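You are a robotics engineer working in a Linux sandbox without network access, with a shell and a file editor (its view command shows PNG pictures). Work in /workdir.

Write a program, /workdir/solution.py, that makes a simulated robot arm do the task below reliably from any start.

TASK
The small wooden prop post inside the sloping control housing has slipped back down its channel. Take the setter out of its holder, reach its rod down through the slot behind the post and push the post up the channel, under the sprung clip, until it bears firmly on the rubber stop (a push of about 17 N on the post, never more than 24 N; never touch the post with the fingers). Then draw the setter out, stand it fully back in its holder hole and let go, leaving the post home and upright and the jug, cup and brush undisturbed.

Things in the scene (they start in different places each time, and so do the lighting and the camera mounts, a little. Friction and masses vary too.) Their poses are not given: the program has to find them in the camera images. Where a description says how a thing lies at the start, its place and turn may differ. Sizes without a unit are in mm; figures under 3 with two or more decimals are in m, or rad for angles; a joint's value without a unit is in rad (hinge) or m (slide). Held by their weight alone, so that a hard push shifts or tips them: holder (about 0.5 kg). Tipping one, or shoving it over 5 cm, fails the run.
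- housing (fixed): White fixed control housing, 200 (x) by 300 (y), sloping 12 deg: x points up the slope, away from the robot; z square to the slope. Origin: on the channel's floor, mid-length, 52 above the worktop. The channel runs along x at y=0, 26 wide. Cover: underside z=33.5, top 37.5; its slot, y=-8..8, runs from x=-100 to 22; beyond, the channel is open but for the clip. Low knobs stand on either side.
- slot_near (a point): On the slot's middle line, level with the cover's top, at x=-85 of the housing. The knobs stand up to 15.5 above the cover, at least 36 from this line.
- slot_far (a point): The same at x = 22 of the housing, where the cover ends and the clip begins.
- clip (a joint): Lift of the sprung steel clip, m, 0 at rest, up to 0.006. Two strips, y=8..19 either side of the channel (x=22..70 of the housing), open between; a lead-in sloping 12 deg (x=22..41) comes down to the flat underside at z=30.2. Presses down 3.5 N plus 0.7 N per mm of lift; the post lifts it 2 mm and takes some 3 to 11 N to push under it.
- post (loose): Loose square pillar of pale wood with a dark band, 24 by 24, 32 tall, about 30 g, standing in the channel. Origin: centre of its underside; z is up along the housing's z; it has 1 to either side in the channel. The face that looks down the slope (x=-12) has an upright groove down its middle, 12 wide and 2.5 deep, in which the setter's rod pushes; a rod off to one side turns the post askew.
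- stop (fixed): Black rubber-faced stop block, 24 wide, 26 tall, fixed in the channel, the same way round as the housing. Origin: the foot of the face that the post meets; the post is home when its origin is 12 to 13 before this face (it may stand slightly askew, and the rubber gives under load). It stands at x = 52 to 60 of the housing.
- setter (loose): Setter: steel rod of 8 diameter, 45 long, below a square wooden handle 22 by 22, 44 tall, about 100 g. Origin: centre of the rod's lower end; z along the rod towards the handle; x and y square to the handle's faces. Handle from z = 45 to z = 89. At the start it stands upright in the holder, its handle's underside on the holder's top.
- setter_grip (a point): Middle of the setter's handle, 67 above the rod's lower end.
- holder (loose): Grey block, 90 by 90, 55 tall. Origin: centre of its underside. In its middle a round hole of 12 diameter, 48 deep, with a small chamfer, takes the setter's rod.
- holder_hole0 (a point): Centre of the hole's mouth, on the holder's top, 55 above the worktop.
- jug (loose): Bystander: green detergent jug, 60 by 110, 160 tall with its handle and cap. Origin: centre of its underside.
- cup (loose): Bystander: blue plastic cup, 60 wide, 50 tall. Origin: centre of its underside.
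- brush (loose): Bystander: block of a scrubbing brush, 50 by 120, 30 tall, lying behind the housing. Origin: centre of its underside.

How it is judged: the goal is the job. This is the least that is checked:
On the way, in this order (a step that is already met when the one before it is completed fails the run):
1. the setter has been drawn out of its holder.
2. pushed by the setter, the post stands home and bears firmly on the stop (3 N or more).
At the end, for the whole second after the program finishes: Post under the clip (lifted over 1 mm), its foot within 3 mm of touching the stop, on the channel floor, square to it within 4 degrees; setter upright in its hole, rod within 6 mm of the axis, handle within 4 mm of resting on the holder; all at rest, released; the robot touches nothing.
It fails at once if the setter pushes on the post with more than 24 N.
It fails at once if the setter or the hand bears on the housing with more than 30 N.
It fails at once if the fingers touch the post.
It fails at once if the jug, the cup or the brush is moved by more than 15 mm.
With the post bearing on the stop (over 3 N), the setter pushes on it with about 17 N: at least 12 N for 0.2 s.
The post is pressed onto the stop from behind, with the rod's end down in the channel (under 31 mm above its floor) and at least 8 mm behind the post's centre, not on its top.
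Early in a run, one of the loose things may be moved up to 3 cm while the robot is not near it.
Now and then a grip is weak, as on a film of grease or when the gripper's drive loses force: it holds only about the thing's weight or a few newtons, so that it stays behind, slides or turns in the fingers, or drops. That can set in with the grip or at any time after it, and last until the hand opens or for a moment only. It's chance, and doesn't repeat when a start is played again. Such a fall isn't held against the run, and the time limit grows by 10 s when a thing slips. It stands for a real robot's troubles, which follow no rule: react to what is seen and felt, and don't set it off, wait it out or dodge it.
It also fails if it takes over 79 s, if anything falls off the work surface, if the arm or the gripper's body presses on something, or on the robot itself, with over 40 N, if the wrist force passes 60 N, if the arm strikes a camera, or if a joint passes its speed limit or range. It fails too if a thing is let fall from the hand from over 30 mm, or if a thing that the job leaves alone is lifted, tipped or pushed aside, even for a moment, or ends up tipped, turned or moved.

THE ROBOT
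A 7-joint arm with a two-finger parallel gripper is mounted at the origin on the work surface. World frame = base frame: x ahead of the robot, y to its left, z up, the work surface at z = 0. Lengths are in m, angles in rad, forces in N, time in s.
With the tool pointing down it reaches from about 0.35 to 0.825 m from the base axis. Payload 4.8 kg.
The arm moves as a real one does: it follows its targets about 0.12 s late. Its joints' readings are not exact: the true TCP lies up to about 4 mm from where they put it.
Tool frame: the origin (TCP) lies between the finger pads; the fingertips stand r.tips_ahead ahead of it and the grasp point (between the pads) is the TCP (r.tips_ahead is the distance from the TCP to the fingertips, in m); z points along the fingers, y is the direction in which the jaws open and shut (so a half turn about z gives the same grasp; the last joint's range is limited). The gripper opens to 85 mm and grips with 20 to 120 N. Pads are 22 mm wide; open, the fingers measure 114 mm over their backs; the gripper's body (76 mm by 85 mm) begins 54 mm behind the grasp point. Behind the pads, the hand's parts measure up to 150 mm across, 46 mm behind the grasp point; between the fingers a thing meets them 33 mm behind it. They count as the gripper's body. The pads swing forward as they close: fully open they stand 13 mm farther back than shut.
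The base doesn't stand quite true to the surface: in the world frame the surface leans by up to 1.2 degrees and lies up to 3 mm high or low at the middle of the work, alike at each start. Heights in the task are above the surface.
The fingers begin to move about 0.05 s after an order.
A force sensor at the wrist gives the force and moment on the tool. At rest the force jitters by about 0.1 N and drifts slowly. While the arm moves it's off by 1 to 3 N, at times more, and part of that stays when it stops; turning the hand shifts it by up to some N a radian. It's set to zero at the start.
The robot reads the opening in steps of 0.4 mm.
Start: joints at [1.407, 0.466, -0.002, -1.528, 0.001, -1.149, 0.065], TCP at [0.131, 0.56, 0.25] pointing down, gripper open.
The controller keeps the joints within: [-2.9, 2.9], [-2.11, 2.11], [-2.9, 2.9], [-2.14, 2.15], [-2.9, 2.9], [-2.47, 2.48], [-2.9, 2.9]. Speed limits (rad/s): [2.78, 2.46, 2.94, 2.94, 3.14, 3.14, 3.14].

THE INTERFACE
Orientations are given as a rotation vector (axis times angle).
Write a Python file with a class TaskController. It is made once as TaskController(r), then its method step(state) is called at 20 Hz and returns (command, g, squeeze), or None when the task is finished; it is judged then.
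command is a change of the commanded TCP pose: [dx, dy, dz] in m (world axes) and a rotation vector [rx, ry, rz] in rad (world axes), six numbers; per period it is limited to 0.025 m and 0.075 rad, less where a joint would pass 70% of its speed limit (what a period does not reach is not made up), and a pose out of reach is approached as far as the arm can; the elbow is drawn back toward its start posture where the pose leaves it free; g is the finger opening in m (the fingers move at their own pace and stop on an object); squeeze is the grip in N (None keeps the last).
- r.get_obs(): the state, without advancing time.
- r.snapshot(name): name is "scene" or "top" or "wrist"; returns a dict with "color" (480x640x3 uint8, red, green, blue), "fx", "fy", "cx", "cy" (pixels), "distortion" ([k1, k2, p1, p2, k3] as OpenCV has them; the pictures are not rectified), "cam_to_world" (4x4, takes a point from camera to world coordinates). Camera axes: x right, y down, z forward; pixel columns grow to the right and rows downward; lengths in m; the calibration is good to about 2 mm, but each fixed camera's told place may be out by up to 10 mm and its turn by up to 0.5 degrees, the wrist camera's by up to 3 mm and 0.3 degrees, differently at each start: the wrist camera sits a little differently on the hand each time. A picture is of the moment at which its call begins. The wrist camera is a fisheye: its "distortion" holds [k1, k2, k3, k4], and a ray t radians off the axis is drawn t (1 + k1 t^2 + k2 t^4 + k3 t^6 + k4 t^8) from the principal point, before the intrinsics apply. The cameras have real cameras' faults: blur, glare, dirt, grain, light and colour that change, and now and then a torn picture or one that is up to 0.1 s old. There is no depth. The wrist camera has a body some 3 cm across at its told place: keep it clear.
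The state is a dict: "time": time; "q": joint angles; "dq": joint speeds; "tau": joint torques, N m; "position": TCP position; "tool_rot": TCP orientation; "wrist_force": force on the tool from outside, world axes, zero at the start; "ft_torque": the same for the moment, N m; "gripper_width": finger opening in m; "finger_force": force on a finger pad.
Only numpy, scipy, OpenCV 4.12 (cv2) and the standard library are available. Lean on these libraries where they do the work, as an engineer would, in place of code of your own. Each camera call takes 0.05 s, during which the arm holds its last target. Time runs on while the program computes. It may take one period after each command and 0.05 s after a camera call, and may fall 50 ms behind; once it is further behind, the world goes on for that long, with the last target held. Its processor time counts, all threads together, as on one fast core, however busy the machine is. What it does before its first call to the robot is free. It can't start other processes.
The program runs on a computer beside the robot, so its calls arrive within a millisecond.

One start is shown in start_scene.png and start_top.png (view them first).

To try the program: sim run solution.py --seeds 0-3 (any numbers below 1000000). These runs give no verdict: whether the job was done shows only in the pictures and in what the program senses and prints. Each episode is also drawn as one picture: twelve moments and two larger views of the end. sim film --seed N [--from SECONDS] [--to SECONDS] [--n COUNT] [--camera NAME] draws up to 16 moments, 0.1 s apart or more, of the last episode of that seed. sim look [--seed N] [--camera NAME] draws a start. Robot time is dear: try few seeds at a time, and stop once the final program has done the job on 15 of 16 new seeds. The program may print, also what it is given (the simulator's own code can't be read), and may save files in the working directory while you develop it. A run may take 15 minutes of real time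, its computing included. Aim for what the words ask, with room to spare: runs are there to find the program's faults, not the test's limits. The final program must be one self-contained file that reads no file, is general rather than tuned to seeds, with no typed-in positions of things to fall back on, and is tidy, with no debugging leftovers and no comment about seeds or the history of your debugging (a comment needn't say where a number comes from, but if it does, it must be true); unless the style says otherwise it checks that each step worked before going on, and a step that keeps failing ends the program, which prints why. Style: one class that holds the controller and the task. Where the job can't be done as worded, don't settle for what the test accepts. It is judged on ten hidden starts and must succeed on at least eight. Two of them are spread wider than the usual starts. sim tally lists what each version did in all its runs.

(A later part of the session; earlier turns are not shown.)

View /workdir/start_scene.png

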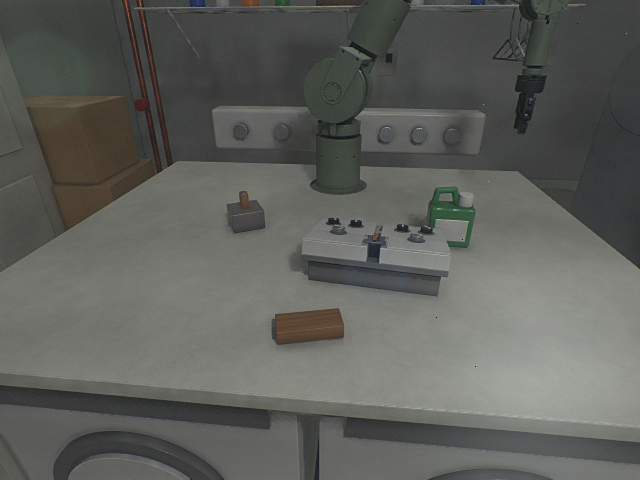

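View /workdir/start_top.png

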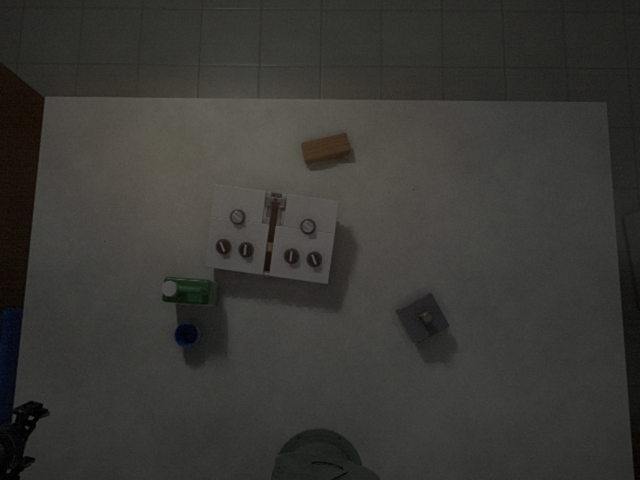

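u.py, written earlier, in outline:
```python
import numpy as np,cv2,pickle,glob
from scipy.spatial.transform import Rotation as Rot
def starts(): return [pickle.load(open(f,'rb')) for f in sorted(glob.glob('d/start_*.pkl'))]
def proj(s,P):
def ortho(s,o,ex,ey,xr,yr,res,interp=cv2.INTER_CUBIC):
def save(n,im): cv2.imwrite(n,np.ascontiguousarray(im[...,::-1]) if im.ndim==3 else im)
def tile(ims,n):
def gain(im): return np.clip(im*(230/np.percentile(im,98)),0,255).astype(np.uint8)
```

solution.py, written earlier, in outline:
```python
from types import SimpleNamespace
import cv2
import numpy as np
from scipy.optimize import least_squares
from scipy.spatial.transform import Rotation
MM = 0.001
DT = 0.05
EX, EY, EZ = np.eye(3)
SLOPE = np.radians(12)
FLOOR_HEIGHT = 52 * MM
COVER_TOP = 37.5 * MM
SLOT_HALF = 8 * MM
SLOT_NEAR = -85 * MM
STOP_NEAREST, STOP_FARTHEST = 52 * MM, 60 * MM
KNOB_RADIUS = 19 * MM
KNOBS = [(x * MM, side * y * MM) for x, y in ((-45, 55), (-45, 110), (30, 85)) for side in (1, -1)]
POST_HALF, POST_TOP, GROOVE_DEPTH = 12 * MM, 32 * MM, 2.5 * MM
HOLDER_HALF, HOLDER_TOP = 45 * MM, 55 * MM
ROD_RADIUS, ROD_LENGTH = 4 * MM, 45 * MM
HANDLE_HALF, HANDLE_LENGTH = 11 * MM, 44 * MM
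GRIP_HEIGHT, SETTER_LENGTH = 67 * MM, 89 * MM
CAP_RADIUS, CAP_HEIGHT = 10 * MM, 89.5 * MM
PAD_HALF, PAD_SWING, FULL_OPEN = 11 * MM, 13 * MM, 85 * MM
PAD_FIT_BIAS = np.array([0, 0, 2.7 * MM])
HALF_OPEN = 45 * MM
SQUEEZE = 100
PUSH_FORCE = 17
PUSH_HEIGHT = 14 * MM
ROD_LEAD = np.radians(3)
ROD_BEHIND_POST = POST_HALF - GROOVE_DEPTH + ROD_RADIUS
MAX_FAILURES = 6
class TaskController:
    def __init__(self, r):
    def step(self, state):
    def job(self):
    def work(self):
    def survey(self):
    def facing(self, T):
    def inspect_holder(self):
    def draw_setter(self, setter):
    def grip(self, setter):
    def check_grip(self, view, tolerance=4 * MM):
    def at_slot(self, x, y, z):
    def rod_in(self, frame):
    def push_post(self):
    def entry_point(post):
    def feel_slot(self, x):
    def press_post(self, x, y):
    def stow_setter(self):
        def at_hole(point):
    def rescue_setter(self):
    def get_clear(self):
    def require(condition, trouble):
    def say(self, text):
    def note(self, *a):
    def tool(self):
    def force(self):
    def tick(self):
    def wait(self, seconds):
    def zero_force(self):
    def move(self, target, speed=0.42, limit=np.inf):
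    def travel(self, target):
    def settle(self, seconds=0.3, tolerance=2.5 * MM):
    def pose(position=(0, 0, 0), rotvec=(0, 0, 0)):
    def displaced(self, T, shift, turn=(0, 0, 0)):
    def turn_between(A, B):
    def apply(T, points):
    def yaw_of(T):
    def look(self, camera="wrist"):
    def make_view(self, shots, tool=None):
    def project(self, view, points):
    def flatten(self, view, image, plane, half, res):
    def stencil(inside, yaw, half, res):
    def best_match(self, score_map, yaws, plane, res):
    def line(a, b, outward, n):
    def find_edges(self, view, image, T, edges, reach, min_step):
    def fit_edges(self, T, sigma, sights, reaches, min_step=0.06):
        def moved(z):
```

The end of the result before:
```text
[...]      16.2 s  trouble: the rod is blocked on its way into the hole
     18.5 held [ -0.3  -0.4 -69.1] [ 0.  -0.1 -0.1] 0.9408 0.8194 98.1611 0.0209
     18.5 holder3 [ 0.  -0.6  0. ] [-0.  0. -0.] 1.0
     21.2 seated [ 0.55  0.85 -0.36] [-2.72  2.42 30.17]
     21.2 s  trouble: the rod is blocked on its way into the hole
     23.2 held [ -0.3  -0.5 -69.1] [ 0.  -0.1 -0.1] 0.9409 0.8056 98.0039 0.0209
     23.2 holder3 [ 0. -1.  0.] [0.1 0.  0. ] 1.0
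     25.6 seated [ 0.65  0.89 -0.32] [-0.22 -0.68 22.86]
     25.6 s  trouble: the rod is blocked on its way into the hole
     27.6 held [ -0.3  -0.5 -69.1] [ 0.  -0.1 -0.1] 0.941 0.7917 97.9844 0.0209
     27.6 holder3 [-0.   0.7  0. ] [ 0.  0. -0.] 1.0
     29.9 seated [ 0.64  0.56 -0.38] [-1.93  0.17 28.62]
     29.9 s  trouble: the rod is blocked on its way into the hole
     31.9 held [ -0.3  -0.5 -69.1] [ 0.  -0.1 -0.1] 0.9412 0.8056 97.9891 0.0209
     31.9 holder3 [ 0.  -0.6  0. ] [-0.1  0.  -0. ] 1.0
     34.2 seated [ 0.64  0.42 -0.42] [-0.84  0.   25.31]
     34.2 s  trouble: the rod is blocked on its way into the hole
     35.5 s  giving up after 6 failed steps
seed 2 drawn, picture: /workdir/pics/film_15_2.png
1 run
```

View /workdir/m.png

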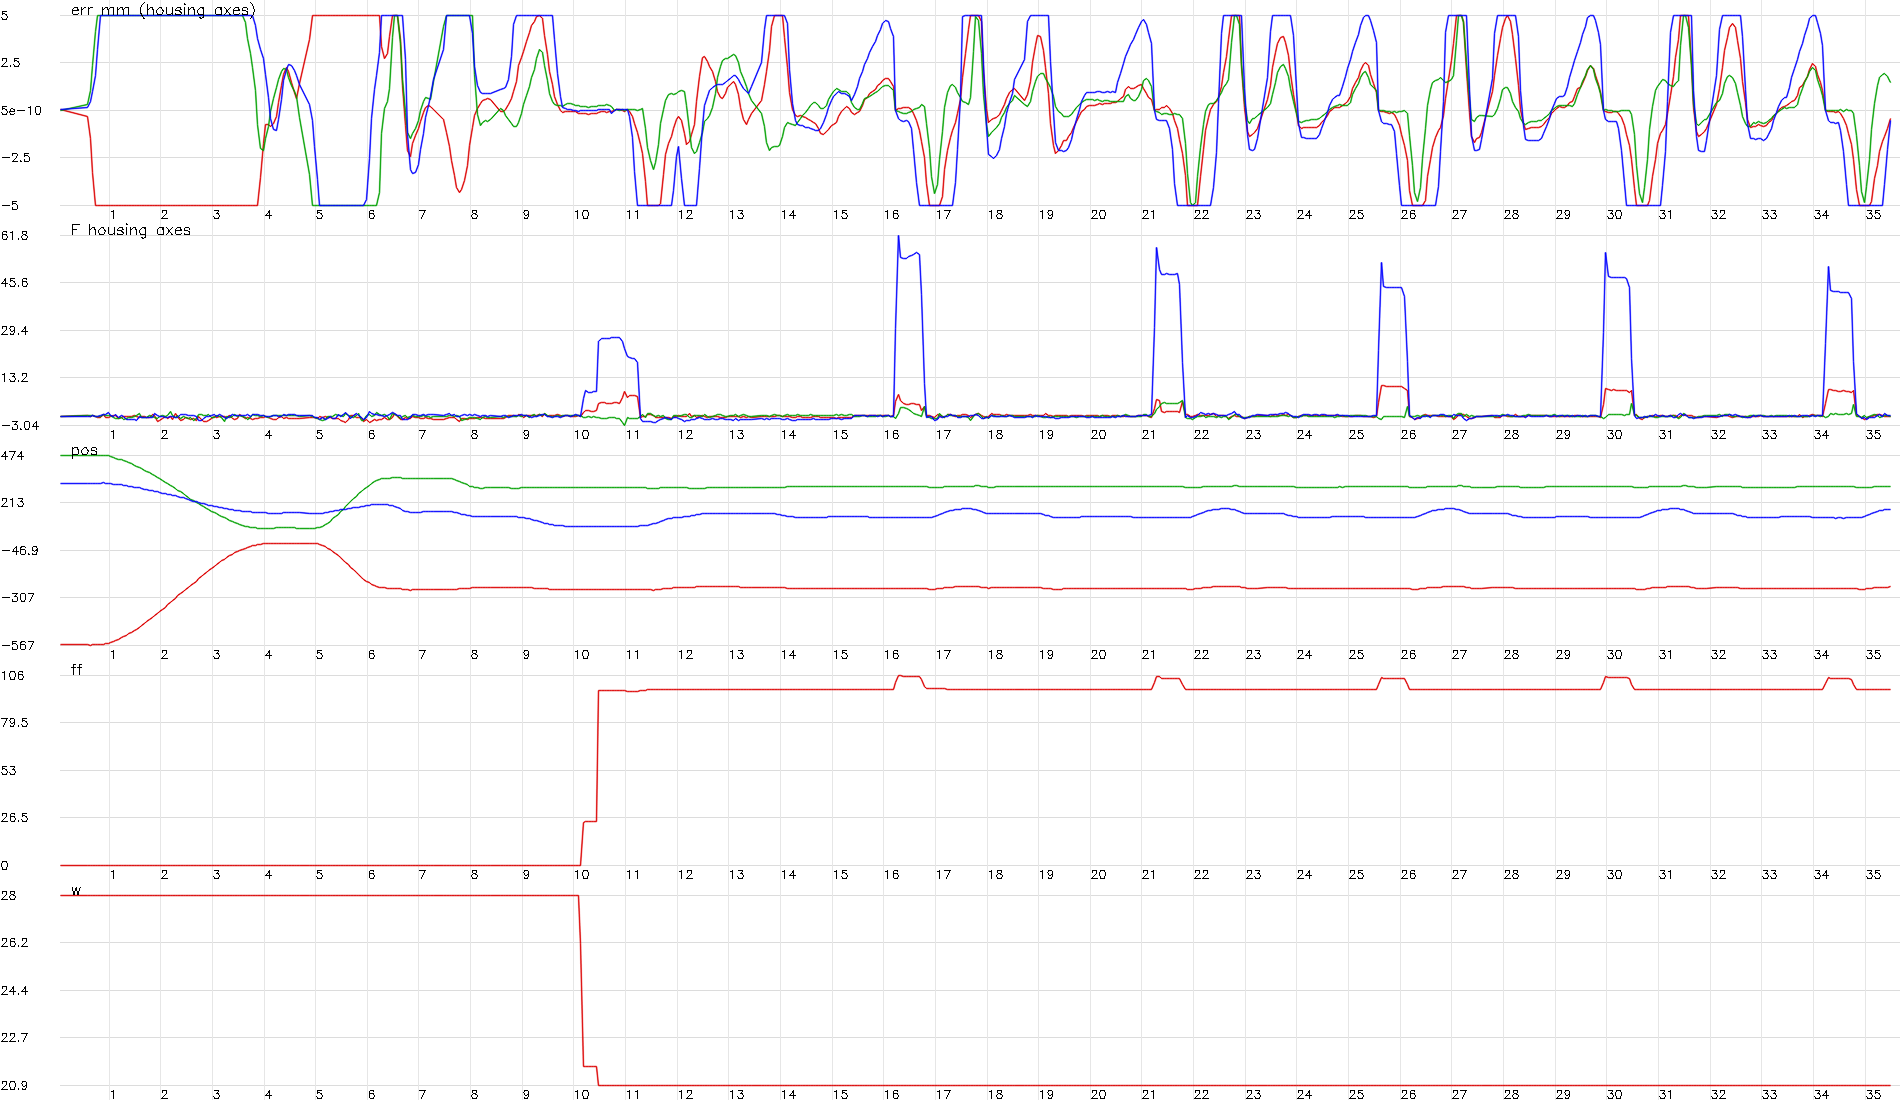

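```bash
cd /workdir; cat > t3.py <<'E'
from u import *
import importlib,solution,sys
from solution import *
def mkc():
    c=TaskController.__new__(TaskController); c.tips_ahead=.019; c.flip=c.pose(rotvec=np.pi*EX); c.note=lambda *a:None; return c
def mk(c,s):
    v=c.make_view(s['shots']); v.T=s['T']; v.tool=s['tool']; return v
def d(T): return (T[:3,3]*1e3).round(1),Rot.from_matrix(T[:3,:3]).as_euler('ZYX',degrees=True).round(1)
def show(c,scale=3,h=80):
    sights,matches,T=c.dbg; out=[]
    for (v,im,e),(f,at,n) in zip(sights,matches):
        col=np.exp(v.log); p=c.project(v,c.apply(T,e[:,:3])); 
        ctr=((p.max(0)+p.min(0))/2).astype(int)
        x0,y0=np.clip(ctr-h,0,[640-2*h,480-2*h]); col=col[y0:y0+2*h,x0:x0+2*h]
        col=cv2.resize(gain(col),None,fx=scale,fy=scale,interpolation=cv2.INTER_CUBIC)
        for q,ff,a in zip(p,f,at):
            cv2.circle(col,tuple(((q-[x0,y0]+.5)*scale).astype(int)),1,(0,255,0) if ff and np.linalg.norm(q-a)<1 else (255,0,0),-1)
        out.append(col)
    return out
E
python3 -c "
from t3 import *
l,sn=pickle.load(open('d/run_55719683.pkl','rb'))
for x in l:
    if 13.4<x['time']<16.4: print(round(x['time'],2),((x['goal'][:3,3]-x['K'][:3,3])*1e3).round(1),((x['position']-x['goal'][:3,3])*1e3).round(1),(x['dq']*100).round(1),x['tau'][[0,1,3,5]].round(1),x['wrist_force'].round(1))
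c=mkc(); ims=[]
for s in sn[5:7]:
    v=mk(c,s); c.fit_holder([v],s['K'],[3 * MM, 3 * MM, 0, 0, 0, 0.03], (5, 3, 2)); ims+=show(c,7,50)
save('m.png',np.hstack(ims))
"
```

View /workdir/m.png

```text
13.43 [ 4.  -6.4 93.6] [-0.3  0.6  1.2] [-1.4 -0.5  1.9 -0.7 -2.5 -0.1  1. ] [ -21.9 -108.2    1.6   -1.1] [-0.9 -0.1 -1.2]
13.63 [ 3.8 -6.  92.3] [-0.1 -0.2  2.5] [-0.1 -0.1 -0.  -0.2 -0.5  0.   0.2] [ -22.  -105.2    1.1    1. ] [-0.6 -0.1 -1. ]
13.68 [ 3.5 -5.3 90.4] [ 0.2 -0.9  4.4] [-0.6  0.   0.6 -0.7 -0.3 -0.1  0.1] [ -24.4 -102.3   -0.8    2.8] [-0.7  0.  -1.2]
13.73 [ 3.  -4.6 87.9] [ 0.3 -1.8  6.6] [-1.3 -0.   2.  -2.1  0.   0.7 -0. ] [-25.2 -92.4  -2.9   7. ] [-0.8 -0.  -1.1]
13.78 [ 2.6 -3.7 85.3] [ 0.9 -2.3  8.7] [-2.1  0.   3.3 -3.9 -0.  10.8 -0. ] [-25.  -76.4  -3.8   6.8] [-0.7 -0.3 -1.1]
13.83 [ 2.1 -2.8 82.5] [ 1.9 -2.3 10.5] [-2.7  0.1  4.2 -5.6 -0.  13.4  0. ] [-24.4 -54.8  -3.8   6.2] [-0.6 -0.1 -0.9]
13.88 [ 1.6 -2.  79.8] [ 2.7 -2.4 12. ] [-3.   0.2  4.7 -6.8  0.  14.4  0. ] [-23.8 -30.1  -2.8   6.3] [-0.8  0.2 -1. ]
13.93 [ 1.2 -1.2 77.4] [ 3.3 -2.5 12.8] [-3.3  1.9  4.8 -7.4  0.  15.6 -4.2] [-23.2 -14.9  -1.7   6.2] [-0.4  0.1 -1. ]
13.98 [ 0.9 -0.6 75.4] [ 3.5 -2.6 12.5] [-3.4  4.3  4.7 -7.5  5.7 15.8 -3.3] [-22.4 -11.4  -0.7   6.1] [-0.4  0.1 -0.9]
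14.03 [ 0.7 -0.2 74.1] [ 3. -2. 11.] [-3.3  6.4  4.4 -6.8  9.3 14.6 -3.4] [-21.7 -18.1   0.4   5.9] [-0.7 -0.2 -1.2]
14.08 [ 0.6 -0.  73.7] [ 2.  -1.3  8.1] [-3.   7.7  4.1 -6.   7.  12.6 -2.7] [-21.1 -31.9   1.7   5.8] [-0.5  0.1 -1.3]
14.13 [ 0.6 -0.  73.7] [ 1.1 -0.9  4.9] [-2.5  7.6  3.6 -4.7  4.   9.6 -2. ] [-20.3 -49.2   3.1   5.6] [-0.4  0.4 -1. ]
14.18 [ 0.6 -0.  73.7] [ 0.3 -0.8  2.3] [-1.9  6.4  2.7 -3.1  2.2  6.  -1. ] [-19.6 -65.3   4.2   5.5] [-0.7  0.1 -1.4]
14.23 [ 0.6 -0.  73.7] [-0.2 -0.8  0.3] [-1.4  4.2  1.8 -1.4  1.   3.  -0.3] [-19.8 -74.8   4.1   5.6] [-1.   0.2 -1.6]
14.28 [ 0.6 -0.  73.7] [-0.3 -0.8 -0.6] [-0.9  1.6  1.2 -0.3  0.2  1.4  0.1] [-20.5 -75.4   2.9   5.7] [-0.8  0.  -1.7]
14.33 [ 0.6 -0.  73.7] [-0.3 -0.6 -0.8] [-0.7 -0.1  0.9  0.1  0.   0.9 -0. ] [-21.2 -72.7   1.9   5.7] [-0.7  0.4 -1.1]
14.38 [ 0.6 -0.  73.7] [-0.2 -0.4 -0.8] [-0.7 -0.   1.   0.1 -0.   0.5 -0. ] [-21.9 -79.    1.3   5.7] [-0.7  0.1 -1.2]
14.43 [ 0.6 -0.  73.7] [-0.2 -0.2 -0.9] [-0.7 -0.   1.2  0.  -0.   0.3  0. ] [-22.1 -85.3   0.5   5.7] [-0.8  0.  -1.4]
14.48 [ 0.6 -0.  73.7] [-0.2 -0.1 -1. ] [-0.7 -0.1  1.3 -0.1 -0.   0.3 -0. ] [-22.1 -91.9  -0.4   5.7] [-0.9  0.1 -1.1]
14.53 [ 0.6 -0.  73.7] [-0.3  0.2 -1. ] [-0.8 -0.   1.3  0.1 -0.1  0.1  0. ] [-22.1 -98.6  -1.5   5.7] [-0.9  0.1 -1.4]
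14.58 [ 0.6 -0.  73.7] [-0.3  0.3 -1. ] [-0.9  0.   1.3  0.   0.   0.2 -0. ] [ -22.1 -105.6   -2.7    5.8] [-0.8  0.3 -1.3]
14.63 [ 0.6 -0.  73.7] [-0.3  0.5 -1.1] [-0.8 -0.   1.1  0.   0.1  0.2 -0. ] [ -22.  -112.9   -4.1    5.8] [-0.7  0.1 -1. ]
14.68 [ 0.6 -0.  73.7] [-0.4  0.5 -1.2] [-0.8 -0.4  1.2 -1.1  0.1  0.2 -0. ] [ -21.9 -117.3   -2.6    5.7] [-0.6  0.1 -1.2]
14.73 [ 0.6 -0.  73.7] [-0.7  0.4 -1.3] [-0.9 -1.   1.1 -1.7 -0.  -0.   2.7] [ -21.8 -117.3    0.2    5.8] [-0.8  0.2 -1.1]
14.78 [ 0.6 -0.  73.7] [-1.   0.3 -1.2] [-0.9 -1.6  1.  -1.3 -0.1  0.   0.6] [ -21.7 -115.1    1.8    5.8] [-0.9  0.1 -1.4]
14.83 [ 0.6 -0.  73.7] [-1.1  0.3 -0.9] [-0.7 -2.   1.  -0.6  0.   0.1  1.2] [ -21.8 -111.7    1.9    5.8] [-0.9  0.1 -1.3]
14.88 [ 0.6 -0.  73.7] [-1.   0.5 -0.5] [-0.8 -1.9  1.  -0.1 -0.   0.1  0.8] [ -21.8 -108.1    1.4    5.8] [-0.9  0.1 -1.4]
14.93 [ 0.6 -0.  73.7] [-0.9  0.7 -0.1] [-0.7 -1.7  1.  -0.   0.1  0.1  0.9] [ -21.8 -105.3    0.9    5.8] [-0.8  0.2 -1.4]
14.98 [ 0.6 -0.  73.7] [-0.7  1.   0.3] [-0.7 -1.3  1.   0.   0.   0.1  0.8] [ -21.9 -103.5    0.5    5.8] [-1.   0.1 -1.1]
15.03 [ 0.6 -0.  73.7] [-0.7  1.1  0.6] [-0.8 -0.8  1.   0.  -0.  -0.   0.8] [ -21.9 -103.1   -0.1    5.7] [-0.8  0.  -1.1]
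15.08 [ 0.6 -0.  73.7] [-0.6  1.3  0.7] [-0.7 -0.5  0.9  0.  -1.5 -0.1  0.8] [ -21.9 -103.7   -0.7    5.8] [-1.2  0.4 -1.2]
15.13 [ 0.6 -0.  73.7] [-0.3  1.2  0.9] [-0.7 -0.2  1.   0.1 -3.6  0.1  0.6] [ -22.  -105.1   -1.5    5.8] [-1.   0.2 -1. ]
15.18 [ 0.6 -0.  73.7] [-0.1  1.   0.8] [-0.7  0.   0.9  0.  -2.3  0.1  0.7] [ -21.9 -106.5   -2.4    5.8] [-0.9  0.3 -1.2]
15.23 [ 0.6 -0.  73.7] [0.1 1.  0.9] [-0.7 -0.1  1.   0.  -1.1  0.2  0.6] [ -21.8 -107.2   -3.4    5.8] [-0.9  0.1 -1.1]
15.28 [ 0.6 -0.  73.7] [0.2 0.9 0.8] [-0.7 -0.   0.9 -0.1 -1.   0.1  0.5] [ -21.8 -108.2   -4.4    5.8] [-1.1  0.2 -1. ]
15.33 [ 0.6 -0.  73.7] [0.1 0.8 0.7] [-0.6  0.   0.8 -1.5 -1.2  0.   0.6] [ -21.8 -109.3   -1.2    5.7] [-1.   0.4 -1. ]
15.38 [ 0.6 -0.  73.7] [-0.1  0.5  0.5] [-0.6 -0.   0.8 -1.4 -1.  -0.   0.5] [ -21.8 -110.5    1.1    5.8] [-0.9  0.3 -1.1]
15.43 [ 0.6 -0.  73.2] [-0.4  0.2  0.7] [-0.6 -0.1  0.9 -0.8 -0.9 -0.1  0.5] [ -21.9 -112.     2.     5.9] [-0.8  0.1 -1. ]
15.48 [ 0.6 -0.  72.7] [-0.4  0.1  1.2] [-0.6 -0.   0.8 -0.3 -0.9  0.1  0.5] [ -21.9 -112.     1.5    6.1] [-0.8  0.1 -0.8]
15.53 [ 0.6 -0.  72.2] [-0.4  0.1  1.6] [-0.6 -0.   0.9 -0.1 -0.7 -0.1  0.4] [ -22.  -108.2    0.4    7. ] [-0.9  0.2 -0.9]
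15.58 [ 0.6 -0.  71.7] [-0.1  0.4  2. ] [-0.7 -0.1  0.9 -0.4 -0.6  3.3  0.4] [ -22.  -103.4   -0.3    5.7] [-0.8  0.3 -0.9]
15.63 [ 0.6 -0.  71.2] [0.2 0.6 2.4] [-0.7 -0.   0.9 -0.7 -0.5  1.9  0.3] [-21.9 -97.9  -0.4   5.7] [-0.9  0.4 -1. ]
15.68 [ 0.6 -0.  70.7] [0.2 0.6 2.8] [-0.7 -0.   0.9 -0.9 -0.5  1.8  0.4] [-21.9 -91.6  -0.1   5.9] [-0.6  0.2 -1. ]
15.73 [ 0.6 -0.  70.2] [0.4 0.7 3.1] [-0.7  0.1  0.8 -1.1 -0.5  2.2  0.3] [-21.9 -84.6   0.2   5.8] [-0.7  0.1 -0.8]
15.78 [ 0.6 -0.  69.7] [0.4 0.8 3.4] [-0.6 -0.   0.8 -1.1 -0.4  2.1  0.3] [-21.8 -76.5   0.4   5.8] [-0.8  0.2 -1. ]
15.83 [ 0.6 -0.  69.2] [0.5 0.8 3.7] [-0.6  0.   0.8 -1.  -0.4  2.2  0.2] [-21.8 -67.5   0.5   5.8] [-0.8  0.2 -1. ]
15.88 [ 0.6 -0.  68.7] [0.6 0.9 4.1] [-0.6  0.   0.7 -0.9 -0.3  2.2  0.2] [-21.8 -57.5   0.4   5.8] [-0.7  0.3 -1.1]
15.93 [ 0.6 -0.1 68.2] [0.7 1.  4.4] [-0.6  0.   0.8 -1.  -0.3  2.3  0.3] [-21.8 -46.5   0.3   5.9] [-0.8  0.4 -1. ]
15.98 [ 0.6 -0.1 67.7] [0.8 1.1 4.8] [-0.6  0.2  0.8 -0.7 -0.3  2.2  0.2] [-21.8 -35.4   0.3   5.9] [-0.8  0.2 -1.1]
16.03 [ 0.6 -0.1 67.2] [0.9 1.2 5. ] [-0.6  1.   0.7 -0.8 -0.3  2.2  0.2] [-21.9 -30.5   0.1   5.8] [-0.9  0.  -0.8]
16.08 [ 0.6 -0.1 66.7] [0.9 1.2 4.9] [-0.5  2.   0.7 -0.9 -0.3  2.3  0.2] [-21.9 -30.4   0.    5.8] [-1.   0.3 -0.8]
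16.13 [ 0.6 -0.1 66.2] [0.8 1.1 4.5] [-0.6  2.9  0.8 -1.  -0.3  2.2  0.2] [-21.9 -33.8   0.    5.8] [-1.   0.2 -1.1]
16.18 [ 0.6 -0.1 65.7] [0.6 0.9 4. ] [-0.6  3.5  0.8 -1.  -0.4  2.1  0.2] [-21.9 -39.    0.1   5.8] [-0.8  0.1 -1.1]
16.23 [ 1.2  0.7 68.7] [0. 0. 0.] [-0.4  2.4  0.3  0.3 -1.1  1.3  0.2] [-21.9 -43.3  -1.5   6.1] [-2.4  0.  29.1]
16.28 [ 1.2  0.7 68.7] [ 0.1 -0.1 -0.4] [ 0.   1.1  0.1  0.2 -1.3  0.1  0.7] [-20.8 -45.7  -1.2   6.8] [-5.9  2.7 61. ]
16.33 [ 1.2  0.7 68.7] [ 0.2 -0.1 -0.5] [ 0.1  0.   0.1 -0.  -0.7 -0.   2.4] [-15.1 -58.5   3.9   4.8] [-5.9  4.8 52.9]
16.38 [ 1.2  0.7 68.7] [ 0.2 -0.2 -0.6] [-0.  -0.   0.3 -0.  -0.6  0.   1.2] [-15.3 -62.9   5.5   3.6] [-6.8  5.  52.3]
```

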